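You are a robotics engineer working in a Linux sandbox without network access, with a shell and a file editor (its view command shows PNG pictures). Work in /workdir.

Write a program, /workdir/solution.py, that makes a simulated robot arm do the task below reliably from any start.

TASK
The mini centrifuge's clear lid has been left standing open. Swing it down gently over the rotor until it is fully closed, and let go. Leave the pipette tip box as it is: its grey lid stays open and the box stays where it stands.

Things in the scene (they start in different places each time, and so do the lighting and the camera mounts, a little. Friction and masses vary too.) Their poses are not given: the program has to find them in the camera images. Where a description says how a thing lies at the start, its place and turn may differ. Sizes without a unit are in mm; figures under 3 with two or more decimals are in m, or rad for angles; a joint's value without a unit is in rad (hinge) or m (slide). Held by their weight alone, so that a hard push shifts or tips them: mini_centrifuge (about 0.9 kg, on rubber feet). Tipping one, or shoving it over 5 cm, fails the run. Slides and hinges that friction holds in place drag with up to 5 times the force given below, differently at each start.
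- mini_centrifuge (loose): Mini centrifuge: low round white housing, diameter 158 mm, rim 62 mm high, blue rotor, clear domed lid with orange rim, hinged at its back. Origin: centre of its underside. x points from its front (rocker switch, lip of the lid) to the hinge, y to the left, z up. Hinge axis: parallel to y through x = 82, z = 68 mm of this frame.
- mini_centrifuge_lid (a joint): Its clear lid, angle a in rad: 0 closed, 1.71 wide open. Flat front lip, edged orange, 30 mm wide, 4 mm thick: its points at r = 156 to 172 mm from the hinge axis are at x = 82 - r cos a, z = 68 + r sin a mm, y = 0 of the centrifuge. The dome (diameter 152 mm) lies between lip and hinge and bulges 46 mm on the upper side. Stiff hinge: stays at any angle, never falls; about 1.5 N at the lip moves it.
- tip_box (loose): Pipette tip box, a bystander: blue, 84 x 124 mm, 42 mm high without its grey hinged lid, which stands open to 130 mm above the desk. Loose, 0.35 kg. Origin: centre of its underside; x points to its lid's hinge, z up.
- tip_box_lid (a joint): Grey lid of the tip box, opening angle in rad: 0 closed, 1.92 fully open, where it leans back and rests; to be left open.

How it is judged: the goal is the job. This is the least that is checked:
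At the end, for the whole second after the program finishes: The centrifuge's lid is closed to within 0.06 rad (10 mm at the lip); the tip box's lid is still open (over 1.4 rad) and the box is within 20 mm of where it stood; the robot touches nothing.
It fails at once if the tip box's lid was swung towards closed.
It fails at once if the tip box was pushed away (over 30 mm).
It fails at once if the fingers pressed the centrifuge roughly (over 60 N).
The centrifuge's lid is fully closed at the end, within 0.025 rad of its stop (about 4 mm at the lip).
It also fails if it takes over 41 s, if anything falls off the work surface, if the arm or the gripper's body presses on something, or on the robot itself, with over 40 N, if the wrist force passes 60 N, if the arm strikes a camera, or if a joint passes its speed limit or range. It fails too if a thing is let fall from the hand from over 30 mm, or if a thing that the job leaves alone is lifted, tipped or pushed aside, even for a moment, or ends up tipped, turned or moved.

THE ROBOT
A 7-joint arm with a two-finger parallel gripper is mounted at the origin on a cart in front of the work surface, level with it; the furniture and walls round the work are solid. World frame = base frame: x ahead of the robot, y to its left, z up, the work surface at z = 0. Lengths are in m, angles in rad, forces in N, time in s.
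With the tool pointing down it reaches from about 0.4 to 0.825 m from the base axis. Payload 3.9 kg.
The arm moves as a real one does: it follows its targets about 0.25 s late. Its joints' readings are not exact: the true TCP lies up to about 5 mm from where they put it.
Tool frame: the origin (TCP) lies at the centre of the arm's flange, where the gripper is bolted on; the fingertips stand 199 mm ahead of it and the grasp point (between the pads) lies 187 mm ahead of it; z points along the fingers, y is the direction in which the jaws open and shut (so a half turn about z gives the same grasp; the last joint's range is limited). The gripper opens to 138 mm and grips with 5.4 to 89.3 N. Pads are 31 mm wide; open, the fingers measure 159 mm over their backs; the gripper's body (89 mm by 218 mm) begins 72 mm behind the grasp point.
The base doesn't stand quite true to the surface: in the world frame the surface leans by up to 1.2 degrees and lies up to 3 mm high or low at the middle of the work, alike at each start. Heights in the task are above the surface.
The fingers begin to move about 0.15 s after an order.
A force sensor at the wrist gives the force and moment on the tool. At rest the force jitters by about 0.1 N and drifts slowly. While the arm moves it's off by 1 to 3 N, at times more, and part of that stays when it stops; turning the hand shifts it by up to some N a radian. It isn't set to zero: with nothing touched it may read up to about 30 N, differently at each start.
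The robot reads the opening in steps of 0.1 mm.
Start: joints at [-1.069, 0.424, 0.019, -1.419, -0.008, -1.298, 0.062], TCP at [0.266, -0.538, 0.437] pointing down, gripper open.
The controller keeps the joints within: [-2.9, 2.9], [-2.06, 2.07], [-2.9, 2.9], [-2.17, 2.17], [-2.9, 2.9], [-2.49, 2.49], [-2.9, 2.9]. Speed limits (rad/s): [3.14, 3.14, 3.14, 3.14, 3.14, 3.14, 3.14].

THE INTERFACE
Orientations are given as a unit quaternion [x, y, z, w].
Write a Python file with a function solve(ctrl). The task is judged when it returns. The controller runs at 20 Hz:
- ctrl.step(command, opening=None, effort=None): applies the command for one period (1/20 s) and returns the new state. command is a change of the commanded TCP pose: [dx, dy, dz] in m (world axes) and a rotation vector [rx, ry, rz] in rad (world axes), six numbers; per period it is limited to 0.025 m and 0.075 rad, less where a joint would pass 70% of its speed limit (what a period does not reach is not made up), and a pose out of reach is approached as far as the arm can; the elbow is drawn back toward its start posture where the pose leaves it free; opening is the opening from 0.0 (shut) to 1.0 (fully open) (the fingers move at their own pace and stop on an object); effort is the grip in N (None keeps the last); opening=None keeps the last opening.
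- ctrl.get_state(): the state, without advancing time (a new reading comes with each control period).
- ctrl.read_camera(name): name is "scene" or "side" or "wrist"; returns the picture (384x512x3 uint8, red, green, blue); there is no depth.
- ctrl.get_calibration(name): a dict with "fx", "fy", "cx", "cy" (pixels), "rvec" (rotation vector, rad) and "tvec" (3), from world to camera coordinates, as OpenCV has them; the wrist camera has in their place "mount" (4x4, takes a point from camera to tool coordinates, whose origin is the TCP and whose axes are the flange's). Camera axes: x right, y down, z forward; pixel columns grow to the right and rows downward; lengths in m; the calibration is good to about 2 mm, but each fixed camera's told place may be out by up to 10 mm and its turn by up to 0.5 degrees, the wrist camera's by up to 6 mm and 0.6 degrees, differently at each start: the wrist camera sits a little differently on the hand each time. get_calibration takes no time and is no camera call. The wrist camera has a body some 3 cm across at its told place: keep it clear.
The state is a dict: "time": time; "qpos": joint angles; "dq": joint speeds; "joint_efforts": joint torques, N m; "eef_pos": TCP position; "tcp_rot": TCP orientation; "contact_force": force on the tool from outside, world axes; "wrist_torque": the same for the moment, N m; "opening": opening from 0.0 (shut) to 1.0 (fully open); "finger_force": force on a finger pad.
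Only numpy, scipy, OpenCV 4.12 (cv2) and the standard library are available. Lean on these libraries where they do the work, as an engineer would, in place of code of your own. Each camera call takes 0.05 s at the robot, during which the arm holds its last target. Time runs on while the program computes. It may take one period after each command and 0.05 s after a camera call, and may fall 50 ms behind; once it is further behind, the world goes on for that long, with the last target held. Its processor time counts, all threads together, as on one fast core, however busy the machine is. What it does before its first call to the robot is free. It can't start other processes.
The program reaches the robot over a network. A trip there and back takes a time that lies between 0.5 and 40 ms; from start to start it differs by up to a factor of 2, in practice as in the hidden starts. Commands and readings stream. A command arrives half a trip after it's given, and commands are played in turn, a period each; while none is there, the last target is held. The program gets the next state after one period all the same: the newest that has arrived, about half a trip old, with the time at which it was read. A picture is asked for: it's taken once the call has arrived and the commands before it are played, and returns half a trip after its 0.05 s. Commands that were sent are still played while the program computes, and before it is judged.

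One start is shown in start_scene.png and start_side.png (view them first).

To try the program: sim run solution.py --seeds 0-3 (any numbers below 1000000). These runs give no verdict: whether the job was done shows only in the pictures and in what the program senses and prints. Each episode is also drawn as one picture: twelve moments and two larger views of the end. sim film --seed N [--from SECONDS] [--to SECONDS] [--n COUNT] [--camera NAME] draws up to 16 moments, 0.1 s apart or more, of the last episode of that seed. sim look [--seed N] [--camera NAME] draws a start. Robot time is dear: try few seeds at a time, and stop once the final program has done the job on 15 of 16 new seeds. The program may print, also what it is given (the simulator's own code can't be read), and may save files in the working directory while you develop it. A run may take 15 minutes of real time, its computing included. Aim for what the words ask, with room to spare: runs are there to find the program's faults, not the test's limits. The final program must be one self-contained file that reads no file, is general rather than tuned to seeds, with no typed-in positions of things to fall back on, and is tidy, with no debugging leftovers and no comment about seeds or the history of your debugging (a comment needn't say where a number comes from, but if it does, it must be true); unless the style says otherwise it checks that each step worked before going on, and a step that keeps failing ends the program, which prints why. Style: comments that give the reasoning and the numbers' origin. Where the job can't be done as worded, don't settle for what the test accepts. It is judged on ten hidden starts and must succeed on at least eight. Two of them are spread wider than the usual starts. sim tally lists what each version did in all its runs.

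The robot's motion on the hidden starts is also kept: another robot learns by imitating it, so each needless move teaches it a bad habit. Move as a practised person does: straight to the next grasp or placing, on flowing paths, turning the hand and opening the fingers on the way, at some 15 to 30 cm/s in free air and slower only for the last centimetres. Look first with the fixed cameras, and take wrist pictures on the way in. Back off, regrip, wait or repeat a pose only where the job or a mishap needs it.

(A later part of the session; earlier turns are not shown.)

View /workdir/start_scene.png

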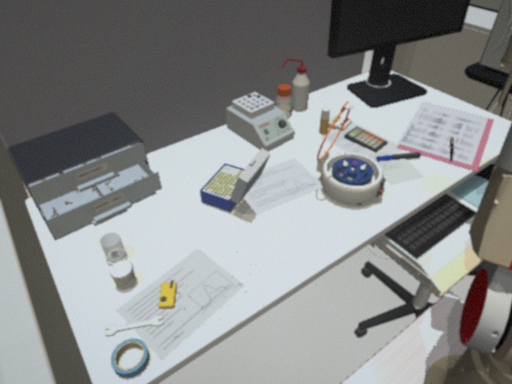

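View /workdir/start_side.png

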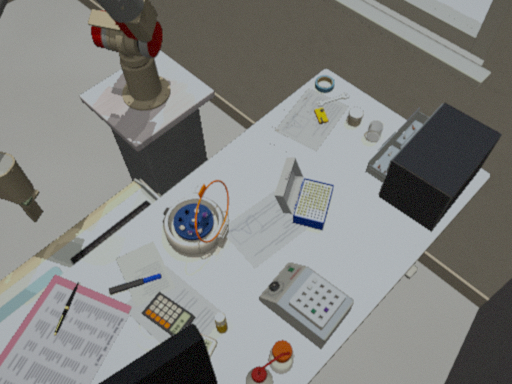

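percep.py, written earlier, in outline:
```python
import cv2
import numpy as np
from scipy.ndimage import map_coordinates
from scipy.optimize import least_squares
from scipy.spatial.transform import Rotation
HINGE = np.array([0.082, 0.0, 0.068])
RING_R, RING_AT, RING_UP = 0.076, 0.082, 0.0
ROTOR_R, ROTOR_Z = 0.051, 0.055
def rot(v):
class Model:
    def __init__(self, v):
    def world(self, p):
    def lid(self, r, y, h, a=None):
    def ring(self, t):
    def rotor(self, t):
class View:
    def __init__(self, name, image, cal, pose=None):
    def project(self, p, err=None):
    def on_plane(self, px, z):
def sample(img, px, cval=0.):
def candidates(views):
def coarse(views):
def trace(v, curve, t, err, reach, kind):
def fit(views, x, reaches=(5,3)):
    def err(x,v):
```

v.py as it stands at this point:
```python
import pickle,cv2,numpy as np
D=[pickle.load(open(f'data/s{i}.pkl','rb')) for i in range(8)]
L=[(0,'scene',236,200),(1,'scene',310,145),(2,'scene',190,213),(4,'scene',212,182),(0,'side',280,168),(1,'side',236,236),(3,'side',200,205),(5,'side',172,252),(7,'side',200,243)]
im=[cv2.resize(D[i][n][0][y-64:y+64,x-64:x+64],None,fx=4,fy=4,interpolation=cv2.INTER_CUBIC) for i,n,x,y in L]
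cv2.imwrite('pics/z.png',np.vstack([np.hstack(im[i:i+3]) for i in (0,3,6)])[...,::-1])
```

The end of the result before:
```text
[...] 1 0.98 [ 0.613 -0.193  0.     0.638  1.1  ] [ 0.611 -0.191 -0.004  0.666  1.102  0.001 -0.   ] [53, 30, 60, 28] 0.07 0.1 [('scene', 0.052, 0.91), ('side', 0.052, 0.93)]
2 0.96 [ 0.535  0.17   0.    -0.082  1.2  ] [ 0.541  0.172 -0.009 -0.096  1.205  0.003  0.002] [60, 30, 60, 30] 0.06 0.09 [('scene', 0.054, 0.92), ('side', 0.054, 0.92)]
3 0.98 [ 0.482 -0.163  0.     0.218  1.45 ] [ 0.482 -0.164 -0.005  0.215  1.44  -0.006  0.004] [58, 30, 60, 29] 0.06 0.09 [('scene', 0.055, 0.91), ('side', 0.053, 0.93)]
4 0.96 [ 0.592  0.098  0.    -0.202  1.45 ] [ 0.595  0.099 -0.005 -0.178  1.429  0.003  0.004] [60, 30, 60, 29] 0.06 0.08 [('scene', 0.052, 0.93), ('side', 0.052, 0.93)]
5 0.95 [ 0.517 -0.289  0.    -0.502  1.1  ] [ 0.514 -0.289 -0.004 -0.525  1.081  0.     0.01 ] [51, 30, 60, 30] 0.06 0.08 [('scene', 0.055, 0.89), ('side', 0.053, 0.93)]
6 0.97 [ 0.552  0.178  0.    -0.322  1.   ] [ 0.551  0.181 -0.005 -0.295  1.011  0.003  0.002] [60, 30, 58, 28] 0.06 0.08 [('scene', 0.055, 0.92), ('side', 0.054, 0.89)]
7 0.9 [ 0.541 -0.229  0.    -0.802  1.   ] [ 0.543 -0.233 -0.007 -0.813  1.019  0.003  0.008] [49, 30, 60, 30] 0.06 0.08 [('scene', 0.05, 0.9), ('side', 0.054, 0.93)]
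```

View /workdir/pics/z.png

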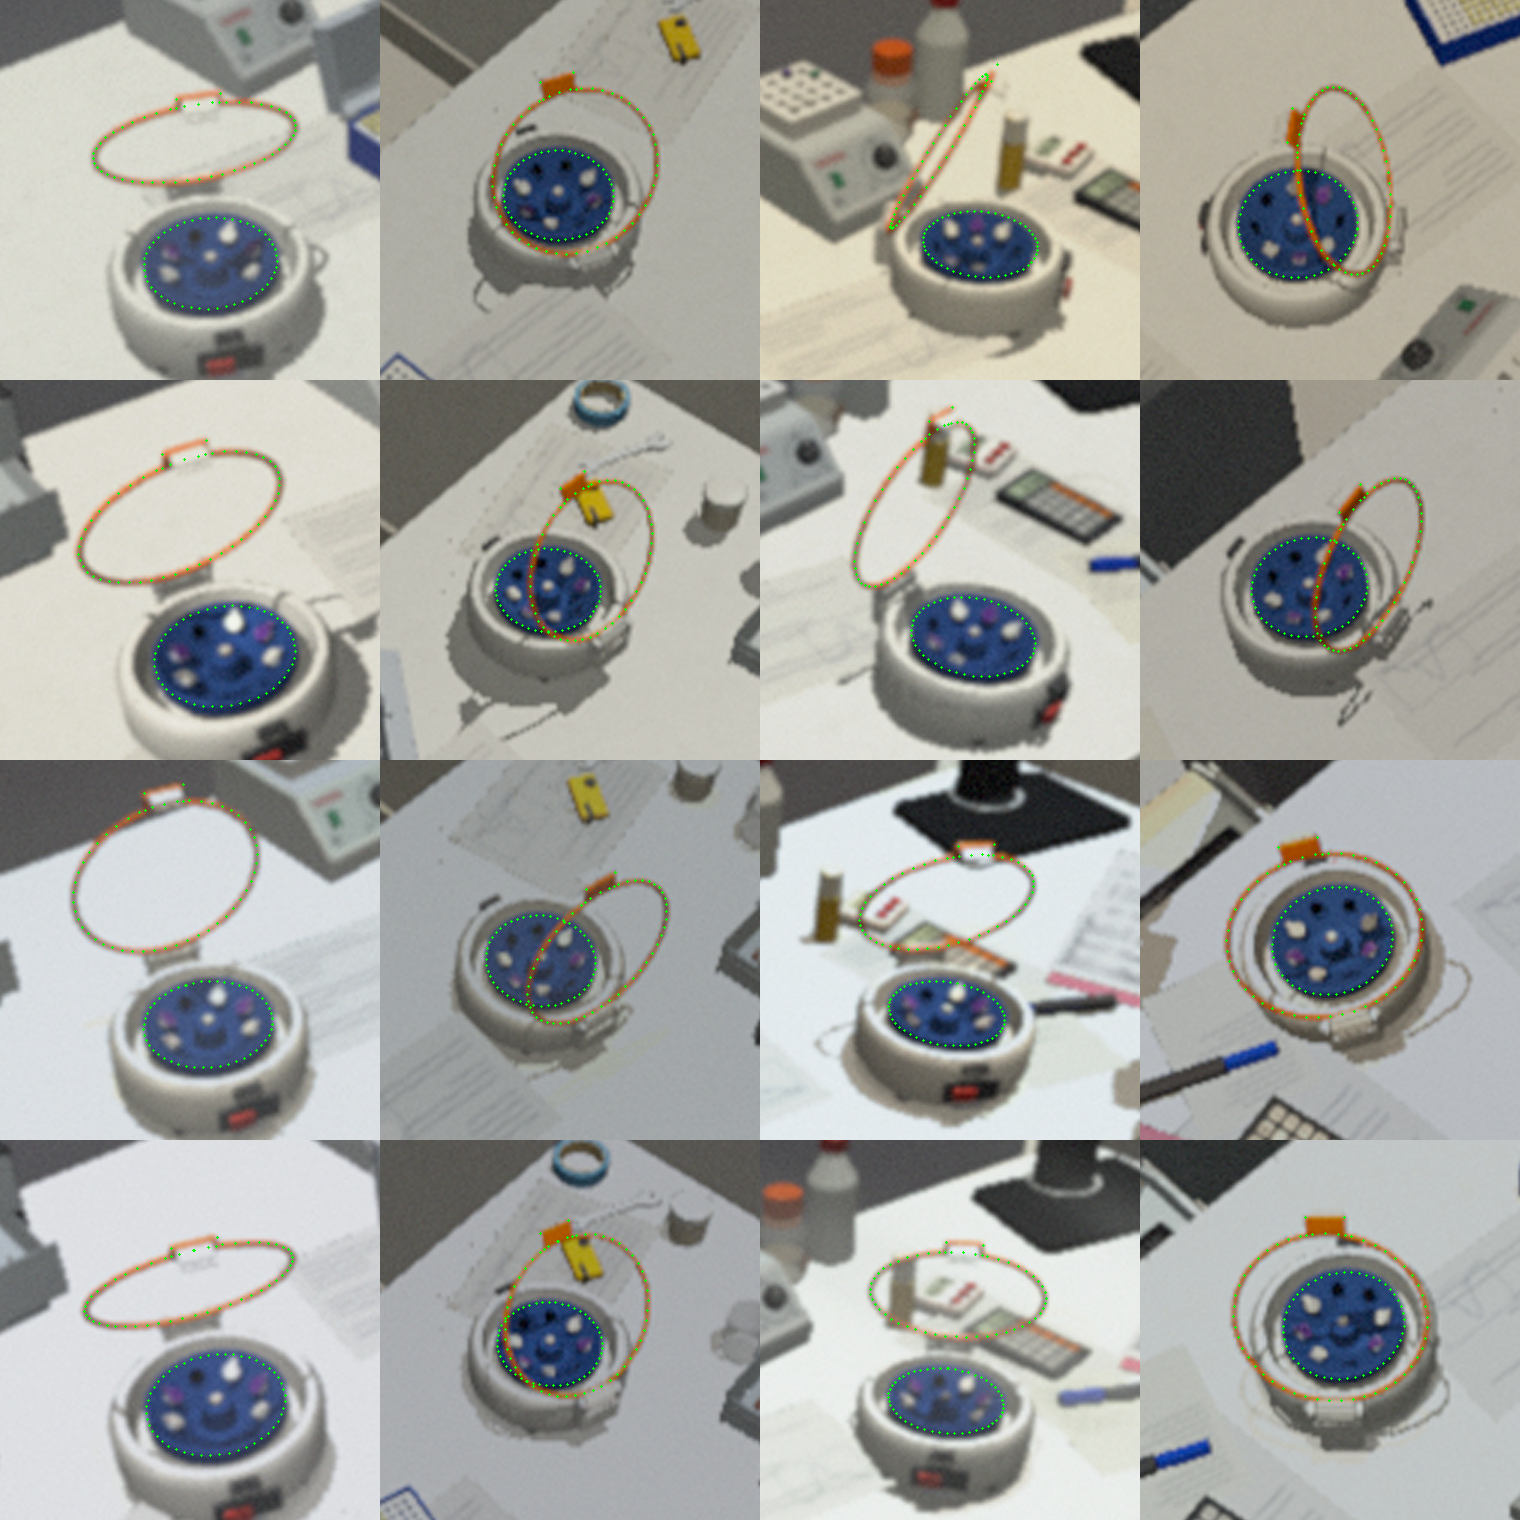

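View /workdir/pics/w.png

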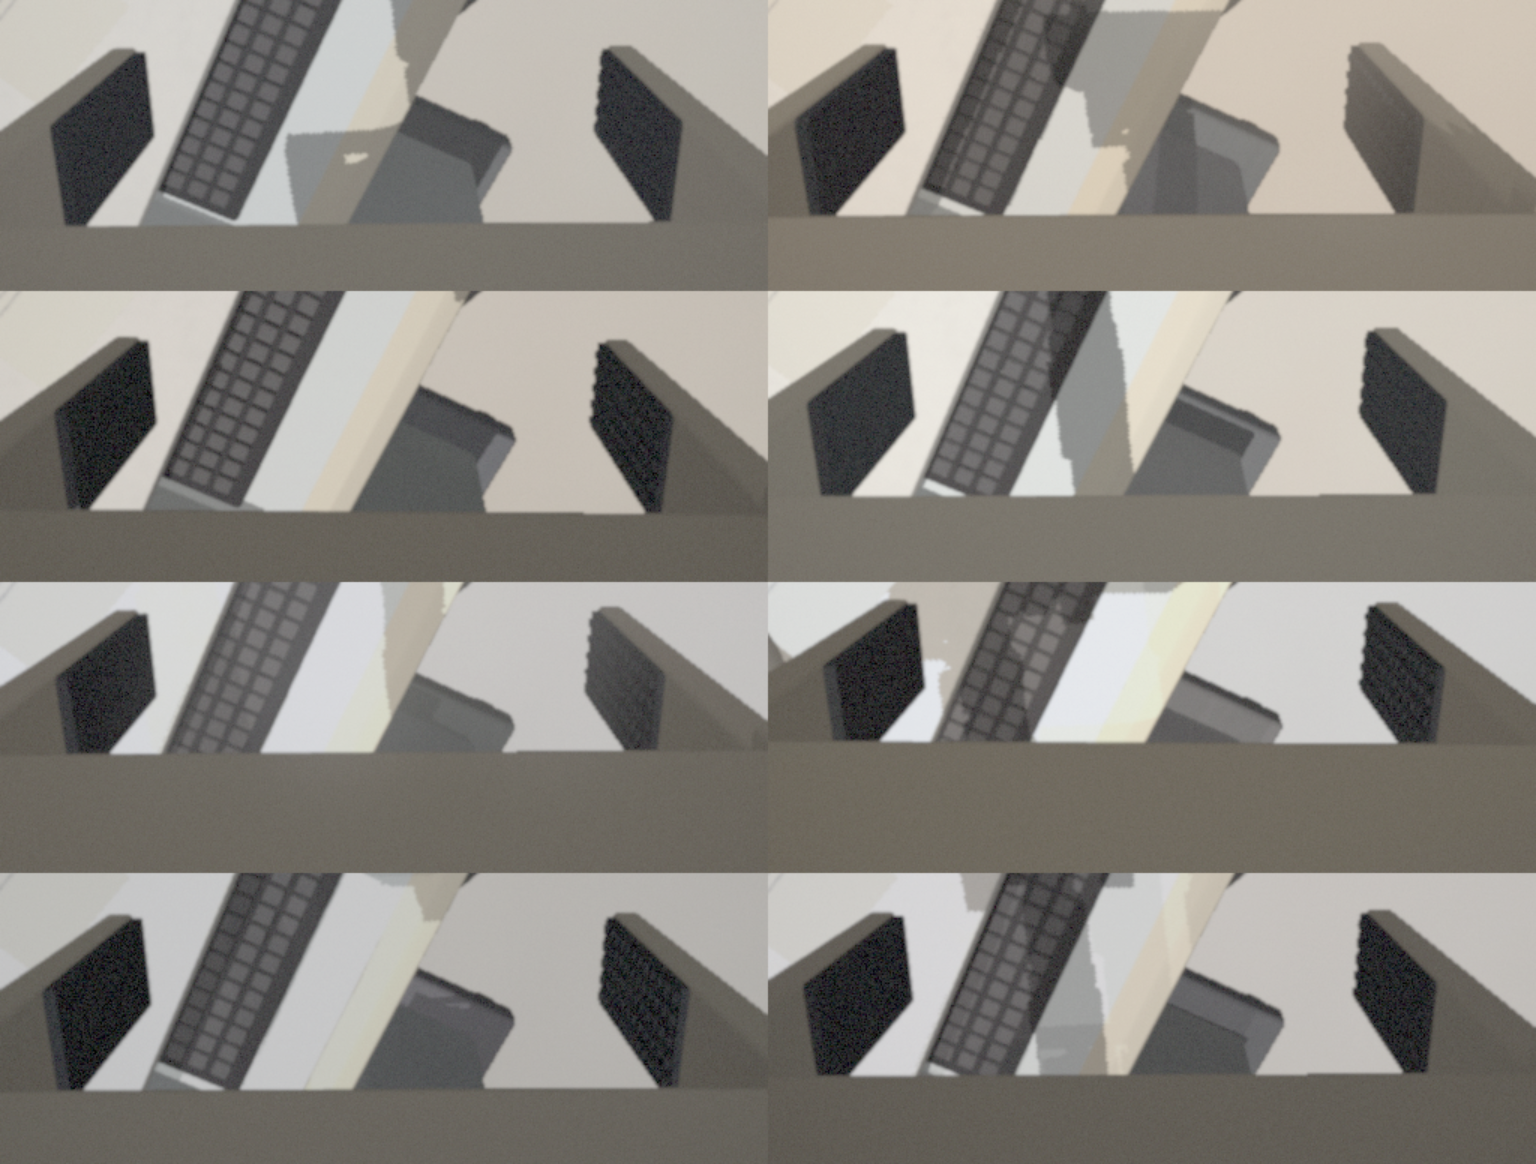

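```bash
cd /workdir; cat > ex1.py <<'E'
import pickle
def solve(ctrl):
    rec={'pics':[],'log':[]}
    def pic(n):
        s0=ctrl.get_state(); im=ctrl.read_camera(n); rec['pics'].append((n,im,ctrl.get_calibration(n),s0,ctrl.get_state())); return im
    V=[View(n,pic(n),ctrl.get_calibration(n)) for n in CAMS[:2]]
    sc,m=coarse(V); x,_=fit(V,np.r_[m.v,np.zeros(18)]); m=Model(x[:7])
    s=ctrl.get_state(); cur=[s['eef_pos'].copy(),Rotation.from_quat(s['tcp_rot'])]
    def go(tip,yaw,T,tilt=0,op=None,wait=12,mid=False):
        R=Rotation.from_euler('z',m.yaw+yaw)*Rotation.from_euler('y',tilt)*Rotation.from_euler('x',np.pi)
        p=m.world(np.array(tip))-R.apply([0,0,.199]); p0,R0=cur; w=(R*R0.inv()).as_rotvec(); n=int(T*20)
        u=np.linspace(0,1,n+1); u=np.diff(u**3*(10-15*u+6*u*u))
        for i,k in enumerate(np.r_[u,np.zeros(wait)]):
            c=np.r_[(p-p0)*k,w*k]; rec['log'].append((c,ctrl.step(c,op)))
            if mid and i in (n//2,3*n//4): pic('wrist')
        cur[:]=p,R
    h=-np.pi/2
    go([-0.04,-0.06,.30],h,3); pic('wrist')
    go([0.07,0,.29],h,1.2,mid=True); pic('wrist')
    go([0.15,0.03,.29],h,1.2); pic('wrist')
    go([0.06,-0.07,.29],h,1.5,tilt=0.35); pic('wrist')
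    go([-0.06,0,.29],h,1.5); pic('wrist');pic('scene');pic('side')
    go([0.04,0,.29],0,2); pic('wrist');pic('scene');pic('side')
    go([0.04,0,.29],h,2,op=0); pic('wrist');pic('scene');pic('side')
    pickle.dump(rec,open('/workdir/data/ex1.pkl','wb'))
E
cat percep.py ex1.py > run.py; sim run run.py --seeds 3
cat > v.py <<'E'
import pickle,cv2,numpy as np
np.set_printoptions(precision=4,suppress=True,linewidth=200)
r=pickle.load(open('data/ex1.pkl','rb'))
im=[p[1] for p in r['pics'] if p[0]=='wrist']+[p[1] for p in r['pics'][2:] if p[0]=='scene']
cv2.imwrite('pics/z.png',np.vstack([np.hstack(im[i:i+3]) for i in (0,3,6,9)])[...,::-1])
print([(p[0],round(p[3]['time'],3),round(p[4]['time'],3)) for p in r['pics']])
p=r['pics'][0][3]['eef_pos'].copy()
for i,(c,s) in enumerate(r['log']):
    p+=c[:3]
    if i%8==0 or 70<i<108: print(i,round(s['time'],3),p,s['eef_pos']-p,s['contact_force'].round(1),s['qpos'][6].round(2),round(s['opening'],2))
E
python3 v.py
```

View /workdir/pics/z.png

```text
seed 3: ran (19.12 s, 0.13 s of it while the program computed)
  peaks (forces smoothed over 0.04 s; joint_speed as a share of its limit): {'wrist_N': 3.0, 'joint_speed': 0.44}
seed 3 drawn, picture: /workdir/pics/film_9_3.png
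1 run
[('scene', 0.0, 0.058), ('side', 0.058, 0.117), ('wrist', 3.85, 3.917), ('wrist', 4.567, 4.625), ('wrist', 4.925, 4.992), ('wrist', 5.842, 5.9), ('wrist', 7.7, 7.767), ('wrist', 9.867, 9.933), ('wrist', 12.033, 12.1), ('scene', 12.1, 12.167), ('side', 12.167, 12.225), ('wrist', 14.825, 14.892), ('scene', 14.892, 14.958), ('side', 14.958, 15.017), ('wrist', 17.617, 17.683), ('scene', 17.683, 17.742), ('side', 17.742, 17.808)]
0 0.3 [ 0.2664 -0.5361  0.4334] [-0.     -0.      0.0001] [6.2 0.1 0.5] 0.06 1.0
8 0.7 [ 0.2714 -0.5279  0.4351] [-0.0041 -0.0071 -0.0003] [ 6.7 -0.2  0.4] 0.07 1.0
16 1.1 [ 0.2934 -0.4926  0.4421] [-0.0146 -0.0261  0.0001] [ 6.5 -0.2 -0.3] 0.11 1.0
24 1.5 [ 0.3326 -0.4297  0.4545] [-0.0251 -0.0424 -0.0036] [ 5.5 -0.4 -0.7] 0.23 1.0
32 1.9 [ 0.3797 -0.354   0.4695] [-0.0308 -0.0507 -0.0044] [ 6.6 -1.2 -1.3] 0.43 1.0
40 2.3 [ 0.4219 -0.2862  0.483 ] [-0.0268 -0.0446 -0.003 ] [ 7.8 -0.6  0.3] 0.66 1.0
48 2.7 [ 0.4486 -0.2432  0.4915] [-0.0174 -0.0261 -0.0025] [ 7.2 -0.  -1. ] 0.85 1.0
56 3.1 [ 0.4572 -0.2295  0.4942] [-0.0051 -0.0071  0.0023] [ 5.8 -0.4 -0.1] 0.95 1.0
64 3.5 [ 0.4574 -0.2291  0.4943] [-0.0008 -0.001   0.0056] [ 6.3 -0.6  0.4] 0.97 1.0
71 3.85 [ 0.4574 -0.2291  0.4943] [-0.0011 -0.0034  0.004 ] [ 6.1 -0.2  0.1] 0.97 1.0
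72 3.967 [ 0.4575 -0.2291  0.4943] [-0.0016 -0.0044  0.0039] [6.4 0.1 0.3] 0.97 1.0
73 4.017 [ 0.4579 -0.2287  0.4943] [-0.0022 -0.0051  0.0039] [ 6.5 -0.8  0.2] 0.97 1.0
74 4.067 [ 0.4589 -0.2278  0.4941] [-0.0031 -0.0056  0.004 ] [ 6.2 -0.6  0.3] 0.97 1.0
75 4.117 [ 0.4608 -0.2262  0.4939] [-0.0044 -0.0064  0.0042] [ 6.6 -0.4  0.6] 0.97 1.0
76 4.167 [ 0.4635 -0.2238  0.4936] [-0.0065 -0.0079  0.0045] [ 6.6 -0.1  0.2] 0.97 1.0
77 4.217 [ 0.4672 -0.2206  0.4932] [-0.0095 -0.0104  0.0048] [ 6.9 -0.4  0.5] 0.97 1.0
78 4.267 [ 0.4718 -0.2166  0.4927] [-0.013  -0.0133  0.0053] [ 6.7 -0.5  0.1] 0.97 1.0
79 4.317 [ 0.4773 -0.2119  0.492 ] [-0.0168 -0.0164  0.0057] [ 6.2 -0.6  0.3] 0.97 1.0
80 4.367 [ 0.4835 -0.2066  0.4913] [-0.0207 -0.0198  0.0062] [ 6.  -1.2  0.7] 0.98 1.0
81 4.417 [ 0.4902 -0.2007  0.4905] [-0.0247 -0.0234  0.0066] [ 6.  -0.1  0.5] 0.99 1.0
82 4.467 [ 0.4974 -0.1945  0.4897] [-0.0286 -0.0269  0.007 ] [ 6.  -0.8  1. ] 1.0 1.0
83 4.517 [ 0.5047 -0.1881  0.4889] [-0.0318 -0.0297  0.0073] [ 5.6 -0.3  0. ] 1.01 1.0
84 4.567 [ 0.5121 -0.1818  0.488 ] [-0.0342 -0.0317  0.0076] [ 5.8 -0.3  0.6] 1.02 1.0
85 4.675 [ 0.5193 -0.1756  0.4872] [-0.0276 -0.0257  0.0068] [ 6.6 -0.5  0.4] 1.05 1.0
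86 4.725 [ 0.526  -0.1697  0.4864] [-0.0273 -0.0251  0.0067] [ 7.   1.5 -0.2] 1.06 1.0
87 4.775 [ 0.5322 -0.1643  0.4857] [-0.0268 -0.0243  0.0068] [ 7.1 -0.7 -0.8] 1.08 1.0
88 4.825 [ 0.5377 -0.1596  0.4851] [-0.0265 -0.0229  0.0071] [ 6.3  0.7 -0.2] 1.09 1.0
89 4.875 [ 0.5423 -0.1556  0.4846] [-0.0256 -0.0212  0.007 ] [ 6.5  1.2 -0.5] 1.1 1.0
90 4.925 [ 0.546  -0.1524  0.4841] [-0.0236 -0.0191  0.0067] [ 7.3  0.8 -1.1] 1.11 1.0
91 5.042 [ 0.5487 -0.15    0.4838] [-0.0147 -0.013   0.0055] [ 7.4 -0.2 -0.1] 1.14 1.0
92 5.092 [ 0.5505 -0.1484  0.4836] [-0.0128 -0.0114  0.0052] [ 7.1 -0.4  0.1] 1.15 1.0
93 5.142 [ 0.5516 -0.1475  0.4835] [-0.0109 -0.0101  0.005 ] [6.7 0.1 0.3] 1.16 1.0
94 5.192 [ 0.552  -0.1472  0.4834] [-0.0087 -0.0087  0.0048] [ 6.5 -0.1  0.6] 1.16 1.0
95 5.242 [ 0.5521 -0.1471  0.4834] [-0.0066 -0.007   0.0045] [ 6.9 -0.7  0.7] 1.17 1.0
96 5.292 [ 0.5521 -0.1471  0.4834] [-0.0047 -0.0055  0.0043] [ 7.  -0.1 -0.3] 1.17 1.0
97 5.342 [ 0.5521 -0.1471  0.4834] [-0.0033 -0.0043  0.0041] [ 6.5 -0.3  0.3] 1.17 1.0
98 5.392 [ 0.5521 -0.1471  0.4834] [-0.0022 -0.0033  0.004 ] [ 6.6 -0.4  0.5] 1.18 1.0
99 5.442 [ 0.5521 -0.1471  0.4834] [-0.0013 -0.0023  0.0039] [ 6.7 -0.4  0.6] 1.18 1.0
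100 5.492 [ 0.5521 -0.1471  0.4834] [-0.0006 -0.0015  0.0039] [ 6.8 -0.6  0. ] 1.18 1.0
101 5.542 [ 0.5521 -0.1471  0.4834] [-0.0001 -0.0008  0.0039] [ 7.1  0.1 -0.3] 1.18 1.0
102 5.592 [ 0.5521 -0.1471  0.4834] [ 0.0001 -0.0006  0.0039] [6.8 0.1 0.1] 1.18 1.0
103 5.642 [ 0.5521 -0.1471  0.4834] [ 0.0001 -0.0009  0.0039] [ 6.7 -0.6  0.2] 1.18 1.0
104 5.692 [ 0.5521 -0.1471  0.4834] [-0.     -0.0014  0.0039] [ 6.5 -0.2  0.5] 1.18 1.0
105 5.742 [ 0.5521 -0.1471  0.4834] [-0.0001 -0.0018  0.0039] [ 6.7 -0.   0.6] 1.18 1.0
106 5.792 [ 0.5521 -0.1471  0.4834] [-0.0002 -0.0023  0.0039] [ 6.8 -0.2  0.2] 1.18 1.0
107 5.842 [ 0.5521 -0.1471  0.4834] [-0.0004 -0.0027  0.0039] [ 6.5 -0.5  0.3] 1.18 1.0
112 6.15 [ 0.5567 -0.1441  0.4834] [-0.0056 -0.0082  0.0039] [ 6.  -0.9  0.3] 1.18 1.0
120 6.55 [ 0.5935 -0.1204  0.4831] [-0.0255 -0.0186  0.004 ] [ 5.6 -0.1  0.1] 1.2 1.0
128 6.95 [ 0.6227 -0.1015  0.4829] [-0.0148 -0.0115  0.0037] [ 6.4  0.2 -0.3] 1.26 1.0
136 7.35 [ 0.6238 -0.1008  0.4829] [-0.0007 -0.0009  0.0038] [ 6.2 -0.4  0.1] 1.28 1.0
144 7.817 [ 0.6238 -0.1008  0.4829] [-0.0002 -0.0026  0.0039] [ 6.3 -0.9  0.3] 1.28 1.0
152 8.217 [ 0.6153 -0.1307  0.4811] [0.0074 0.0263 0.0052] [ 6.  -0.4 -0.1] 1.26 1.0
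160 8.617 [ 0.5914 -0.2152  0.4759] [0.0153 0.0521 0.0071] [ 6.3 -0.5  0.5] 1.14 1.0
168 9.017 [ 0.5736 -0.2778  0.4722] [0.0079 0.0274 0.0057] [ 7.4  0.  -0.3] 0.99 1.0
176 9.417 [ 0.5717 -0.2843  0.4718] [0.0009 0.0013 0.0039] [ 6.  -0.3  0.2] 0.94 1.0
184 9.817 [ 0.5717 -0.2843  0.4718] [ 0.0005 -0.0006  0.0039] [ 6.6 -0.3  0.4] 0.93 1.0
192 10.283 [ 0.559  -0.2748  0.4728] [ 0.013  -0.0113  0.0024] [ 7.8 -1.6  1.5] 0.94 1.0
200 10.683 [ 0.4984 -0.2296  0.478 ] [ 0.0423 -0.0317 -0.0004] [ 6.3 -0.9 -0.6] 0.93 1.0
208 11.083 [ 0.4378 -0.1843  0.4831] [ 0.0384 -0.0243  0.0021] [ 6.2  0.7 -0.9] 0.97 1.0
216 11.483 [ 0.4251 -0.1748  0.4841] [ 0.0081 -0.0011  0.0044] [ 5.1 -0.  -0.5] 1.03 1.0
224 11.883 [ 0.4251 -0.1748  0.4841] [ 0.0002 -0.0016  0.0037] [ 6.7 -0.3  0.1] 1.04 1.0
232 12.475 [ 0.4266 -0.1745  0.4841] [-0.002  -0.0018  0.0038] [ 6.4 -0.4 -0. ] 1.04 1.0
240 12.875 [ 0.4444 -0.1706  0.484 ] [-0.0168 -0.0057  0.0031] [ 5.9 -0.1  0.3] 0.94 1.0
248 13.275 [ 0.4785 -0.1632  0.4838] [-0.0265 -0.01    0.0032] [ 6.2 -1.8  0.1] 0.57 1.0
256 13.675 [ 0.5099 -0.1563  0.4837] [-0.0232 -0.0096  0.0032] [ 5.5 -0.6 -0. ] 0.07 1.0
264 14.075 [ 0.5224 -0.1536  0.4836] [-0.0109 -0.0071  0.003 ] [4.4 0.4 0.9] -0.3 1.0
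272 14.475 [ 0.5228 -0.1535  0.4836] [-0.0016 -0.0025  0.0036] [6.1 0.  0.1] -0.4 1.0
280 15.067 [ 0.5228 -0.1535  0.4836] [-0.0003 -0.0023  0.0038] [ 5.3 -0.5 -0.1] -0.41 1.0
288 15.467 [ 0.5228 -0.1535  0.4836] [-0.0001 -0.0017  0.0038] [ 6.  -0.4 -0.1] -0.39 0.53
296 15.867 [ 0.5228 -0.1535  0.4836] [-0.0001 -0.0015  0.0038] [ 6.  -0.4 -0.3] -0.15 0.0
304 16.267 [ 0.5228 -0.1535  0.4836] [-0.     -0.0014  0.0037] [6.6 0.1 1. ] 0.34 0.0
312 16.667 [ 0.5228 -0.1535  0.4836] [ 0.     -0.0013  0.0037] [ 5.9 -1.   0.7] 0.83 0.0
320 17.067 [ 0.5228 -0.1535  0.4836] [ 0.     -0.0013  0.0037] [6.6 0.1 0.4] 1.07 0.0
328 17.467 [ 0.5228 -0.1535  0.4836] [ 0.0005 -0.0016  0.0034] [ 6.5 -0.1  0.2] 1.1 0.0
```

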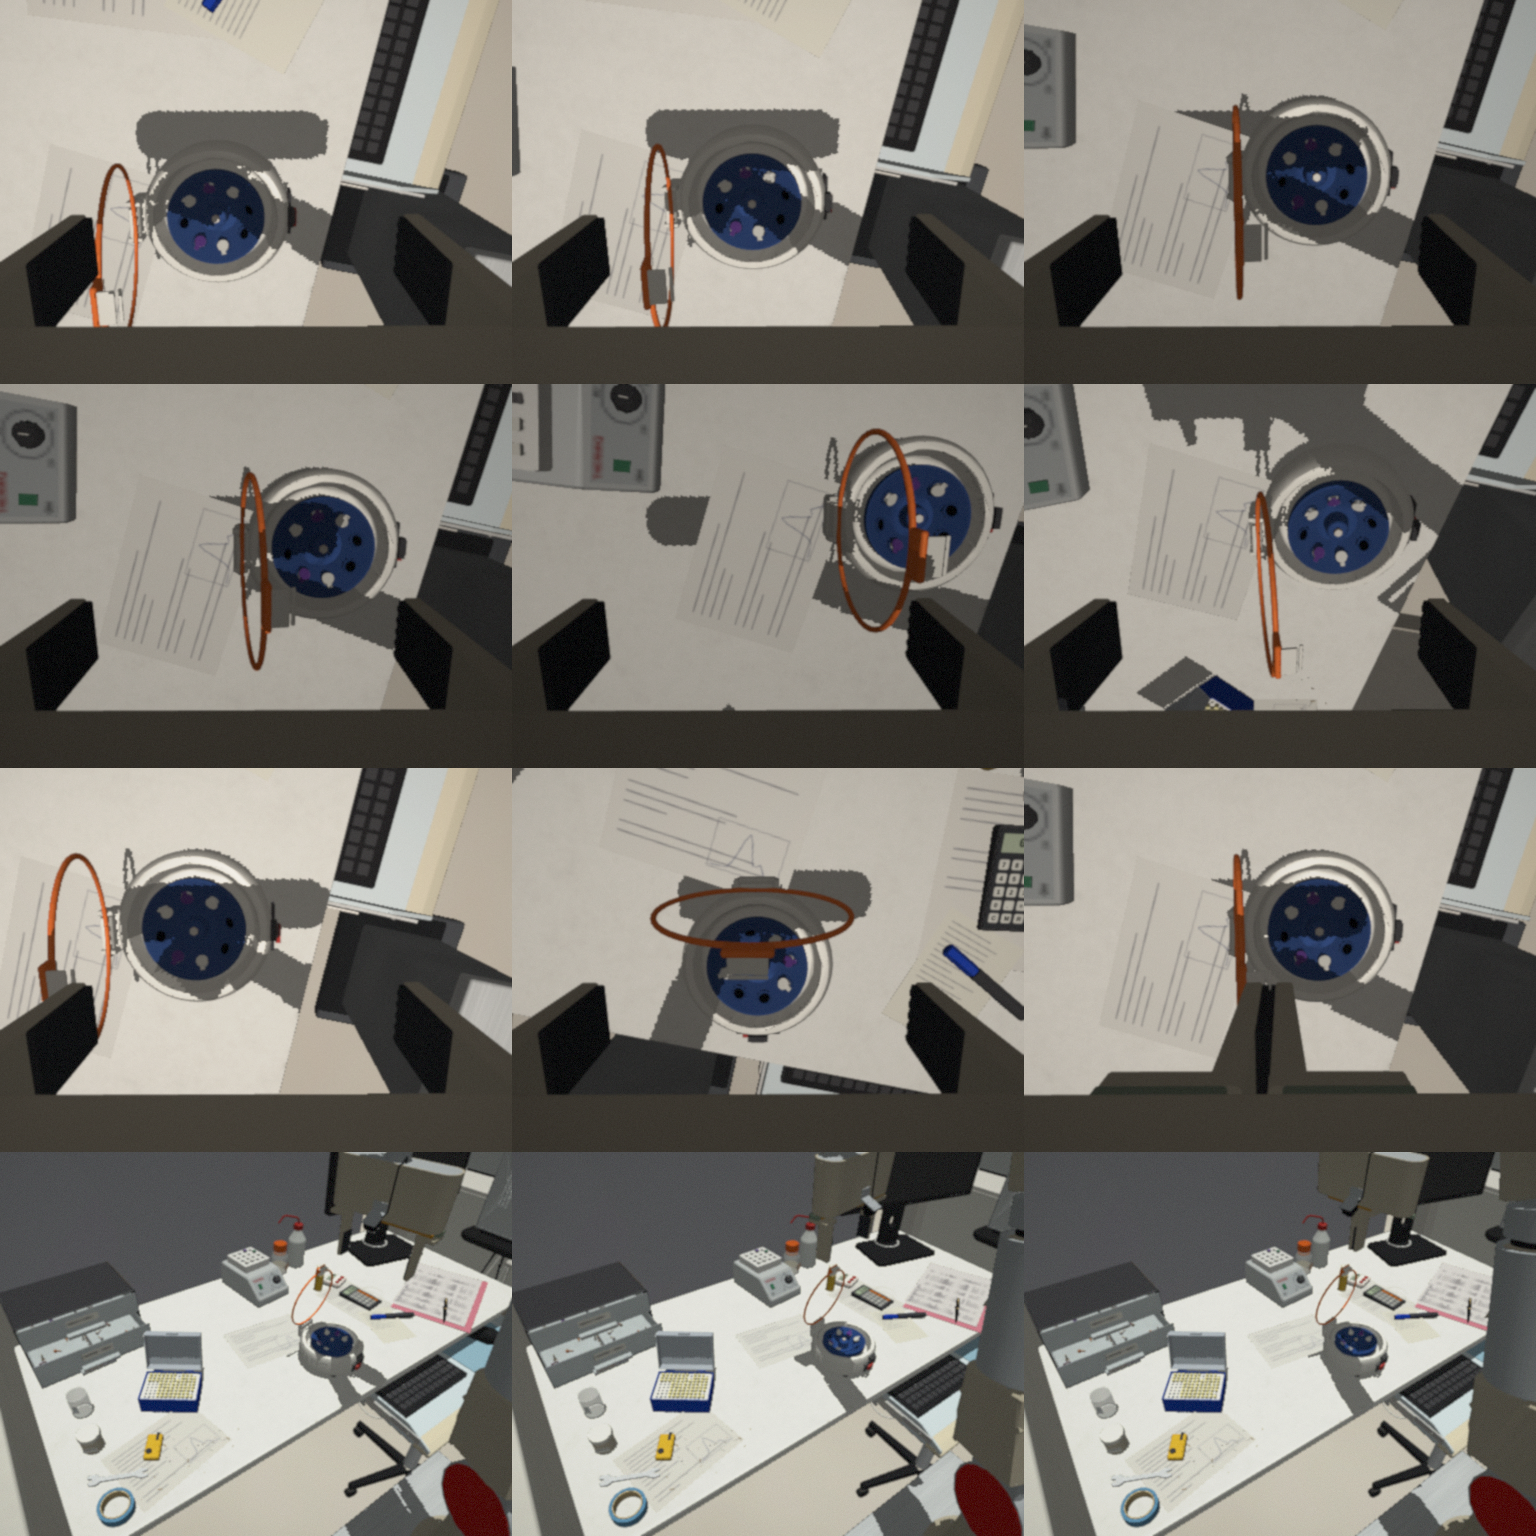

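```bash
cd /workdir; cat > t2.py <<'E'
from percep import *
import pickle
np.set_printoptions(precision=4,suppress=True,linewidth=200)
r=pickle.load(open('data/ex1.pkl','rb'))
W=[p for p in r['pics'] if p[0]=='wrist']
out=[]
for k,g in ((4,.069),(8,0)):
    p=W[k]; v=View('wrist',p[1],p[2],(np.zeros(3),np.eye(3)))
    im=cv2.resize((255*(p[1]/255)**.5).astype(np.uint8),None,fx=3,fy=3,interpolation=cv2.INTER_CUBIC)
    for s in (-1,1):
        q=v.project(np.array([[.0155,s*g,.175],[.0155,s*g,.199],[-.0155,s*g,.199],[-.0155,s*g,.175]]))
        cv2.polylines(im,[np.round(q*3+1).astype(np.int32)],True,(0,255,0))
    out.append(im[550:])
cv2.imwrite('pics/z.png',np.vstack(out)[...,::-1])
# bundle
import percep as P
V=[View('wrist',p[1],p[2],(p[4]['eef_pos'],Rotation.from_quat(p[4]['tcp_rot']).as_matrix())) for i,p in enumerate(W) if i in (0,3,4,5,6,7)]
F=[View(*p[:3]) for p in r['pics'][:2]]
sc,m=coarse(F);x,_=fit(F,np.r_[m.v,np.zeros(18)]);print(x[:7])
x,obs=fit(F+V,x,(14,6,3,3));print(x[:7],x[19:])
obs=[o for o in obs if o[0].name=='wrist']
def res(y):
    P.RING_R,P.RING_UP,P.ROTOR_R,P.ROTOR_Z=y[13:17]
    m=Model(y[:7]);return np.concatenate([y[5:7]/.01]+[np.sum((v.project(getattr(m,k)(t),y[7:13])-px)*n,1) for v,k,t,px,n in obs])
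s=least_squares(res,np.r_[x[:7],x[19:],.076,0,.051,.055],loss='cauchy',x_scale='jac');print(s.x[:7],s.x[7:13],s.x[13:],np.median(abs(s.fun)))
E
python3 t2.py
```

View /workdir/pics/z.png

```text
[ 0.4824 -0.1638 -0.0051  0.2147  1.4404 -0.0059  0.0042]
[ 0.4765 -0.1605  0.0038  0.2091  1.4116 -0.0232  0.029 ] [ 0.0015 -0.0013 -0.0041 -0.0064 -0.0093 -0.0027]
[ 0.4778 -0.1595  0.0054  0.2114  1.428  -0.005   0.0115] [ 0.0001 -0.0012 -0.0016 -0.0032 -0.006  -0.0022] [ 0.0743 -0.0001  0.0519  0.0573] 0.17435362751359704
```

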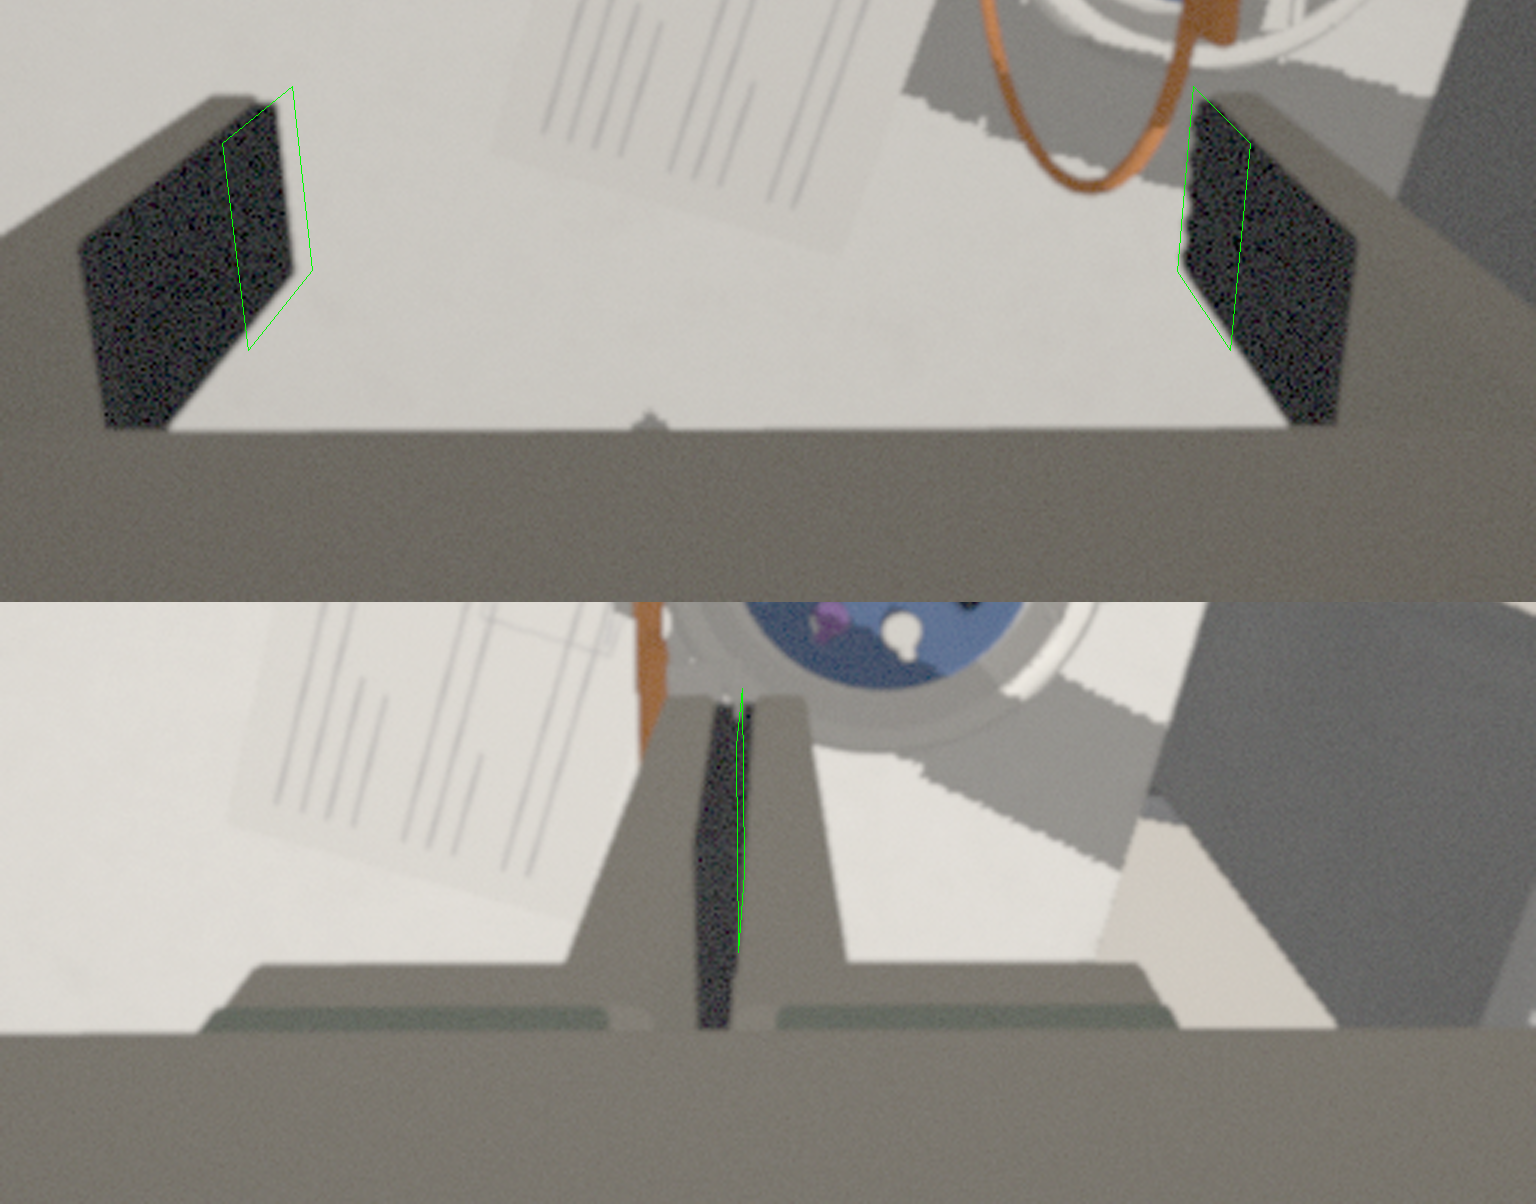

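```bash
cd /workdir; cat >> t2.py <<'E'
y=s.x; res(y); x[:7]=y[:7]; x[19:]=y[7:13]; m=Model(y[:7])
for i in (1,2):
    p=W[i]
    def mk(f): return View('wrist',p[1],p[2],(p[3]['eef_pos']*(1-f)+f*p[4]['eef_pos'],Rotation.from_quat(p[3]['tcp_rot']*(1-f)+f*p[4]['tcp_rot']).as_matrix()))
    t,px,n=trace(mk(.5),m.rotor,np.linspace(0,6.28,40),y[7:13],10,'rotor')
    print('timing',least_squares(lambda f:np.sum((mk(f[0]).project(m.rotor(t),y[7:13])-px)*n,1),[.5],loss='cauchy',diff_step=1e-3).x,p[4]['time']-p[3]['time'],p[4]['eef_pos']-p[3]['eef_pos'])
def pads(v,hw=.0150):
    A=[]
    u=np.linspace(.15,.85,12)[:,None]
    for s in (-1,1):
        for a,b in (([hw,s*.069,.199],[-hw,s*.069,.199]),([-hw,s*.069,.199],[-hw,s*.069,.165]),([.0155,s*.0795,.199],[.0155,s*.072,.199])):
            A.append((np.array(a)*(1-u)+np.array(b)*u,np.tile(s*(np.array(b)-a),(12,1))))
    Pn=np.concatenate([a[0] for a in A]);D=np.concatenate([a[1] for a in A]);e=np.zeros(6)
    for reach in (18,6,3):
        p=v.project(Pn,e);d=v.project(Pn+D*.01,e)-p;n=d[:,::-1]*[1,-1]/np.linalg.norm(d,axis=1)[:,None]
        ss=np.arange(-reach-1,reach+1.1,.25);pr=sample(v.grey,p[:,None]+ss[:,None]*n[:,None])
        g=-(pr[:,8:]-pr[:,:-8]); 
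        if reach>3: g/=pr[:,8:]+pr[:,:-8]+20
        px=p+ss[4:-4][g.argmax(1)][:,None]*n
        o=least_squares(lambda e:np.r_[np.sum((v.project(Pn,e)-px)*n,1)/.7,e/np.repeat([.004,.005],3)],e,loss='soft_l1',x_scale='jac');e=o.x
    tipc=v.R@[0,0,.199]+v.t
    return e,v.R.T@(rot(e[3:])@tipc+e[:3]-tipc),np.median(o.fun[:72].reshape(6,12),1).round(2)*.7
v=View('wrist',W[4][1],W[4][2],(np.zeros(3),np.eye(3)));print(*pads(v))
tipc=v.R@[0,0,.199]+v.t;e=y[7:13];print('bundle',e,v.R.T@(rot(e[3:])@tipc+e[:3]-tipc))
for i in range(8):
    d=pickle.load(open(f'data/s{i}.pkl','rb'));print(i,*pads(View('wrist',*d['wrist'],(np.zeros(3),np.eye(3)))))
print(Rotation.from_quat(d['state']['tcp_rot']).as_euler('xyz'),[Rotation.from_quat(w[4]['tcp_rot']).as_euler('xyz') for w in W])
E
python3 t2.py
```

```text
[ 0.4824 -0.1638 -0.0051  0.2147  1.4404 -0.0059  0.0042]
[ 0.4765 -0.1605  0.0038  0.2091  1.4116 -0.0232  0.029 ] [ 0.0015 -0.0013 -0.0041 -0.0064 -0.0093 -0.0027]
[ 0.4778 -0.1595  0.0054  0.2114  1.428  -0.005   0.0115] [ 0.0001 -0.0012 -0.0016 -0.0032 -0.006  -0.0022] [ 0.0743 -0.0001  0.0519  0.0573] 0.17435362751359704
timing [0.2438] 0.05830000000000002 [ 0.0069  0.0062 -0.0008]
timing [0.2456] 0.06669999999999998 [ 0.0069  0.005  -0.0008]
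[ 0.0006 -0.0069 -0.0031 -0.0397 -0.0066 -0.0016] [ 0.0004 -0.0006 -0.0044] [ 0.238 -0.588 -0.203  0.63  -0.819 -0.714]
bundle [ 0.0001 -0.0012 -0.0016 -0.0032 -0.006  -0.0022] [ 0.001  -0.001  -0.0015]
0 [ 0.0021 -0.0054 -0.0012 -0.0498 -0.007  -0.0055] [-0.0033  0.0009 -0.0039] [ 0.21  -0.721 -0.28   0.49  -0.784 -0.35 ]
1 [-0.0036 -0.0065 -0.0003 -0.0504 -0.0067 -0.0028] [-0.0025 -0.0047 -0.0027] [ 0.245 -0.756 -0.336  0.56  -0.945 -0.301]
2 [ 0.001  -0.004   0.0014 -0.044  -0.0017  0.0061] [-0.0042  0.0004 -0.0011] [ 0.224 -0.693 -0.245  0.504 -0.91  -0.259]
3 [ 0.0011 -0.008  -0.0029 -0.0463 -0.0086 -0.0006] [ 0.0003 -0.0006 -0.0046] [ 0.196 -0.609 -0.266  0.504 -0.875 -0.371]
4 [-0.0001 -0.0098  0.0036 -0.0408 -0.0039 -0.0061] [ 0.0013 -0.0006  0.0027] [ 0.217 -0.525 -0.28   0.532 -0.742 -0.203]
5 [ 0.0019 -0.0129  0.0009 -0.045  -0.0048  0.0052] [0.0044 0.0008 0.0005] [ 0.182 -0.595 -0.217  0.406 -0.854 -0.406]
6 [ 0.0019 -0.0065 -0.0047 -0.0436 -0.0047 -0.0031] [-0.0003  0.0011 -0.0064] [ 0.196 -0.623 -0.252  0.56  -0.882 -0.301]
7 [-0.0019 -0.0098 -0.0012 -0.0588 -0.0019 -0.005 ] [-0.0006 -0.0021 -0.0034] [ 0.231 -0.798 -0.385  0.42  -0.77  -0.21 ]
[-3.1346  0.0057 -1.1142] [array([ 3.1345, -0.0062, -1.3585]), array([ 3.1298, -0.0019, -1.3585]), array([ 3.1362, -0.0055, -1.3454]), array([ 3.1342, -0.0068, -1.3562]), array([ 3.1344, -0.0074, -1.3537]), array([ 3.1378,  0.3457, -1.3501]), array([ 3.1342, -0.005 , -1.3536]), array([ 3.134 , -0.0052,  0.2189]), array([ 3.1343, -0.005 , -1.3536])]
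```

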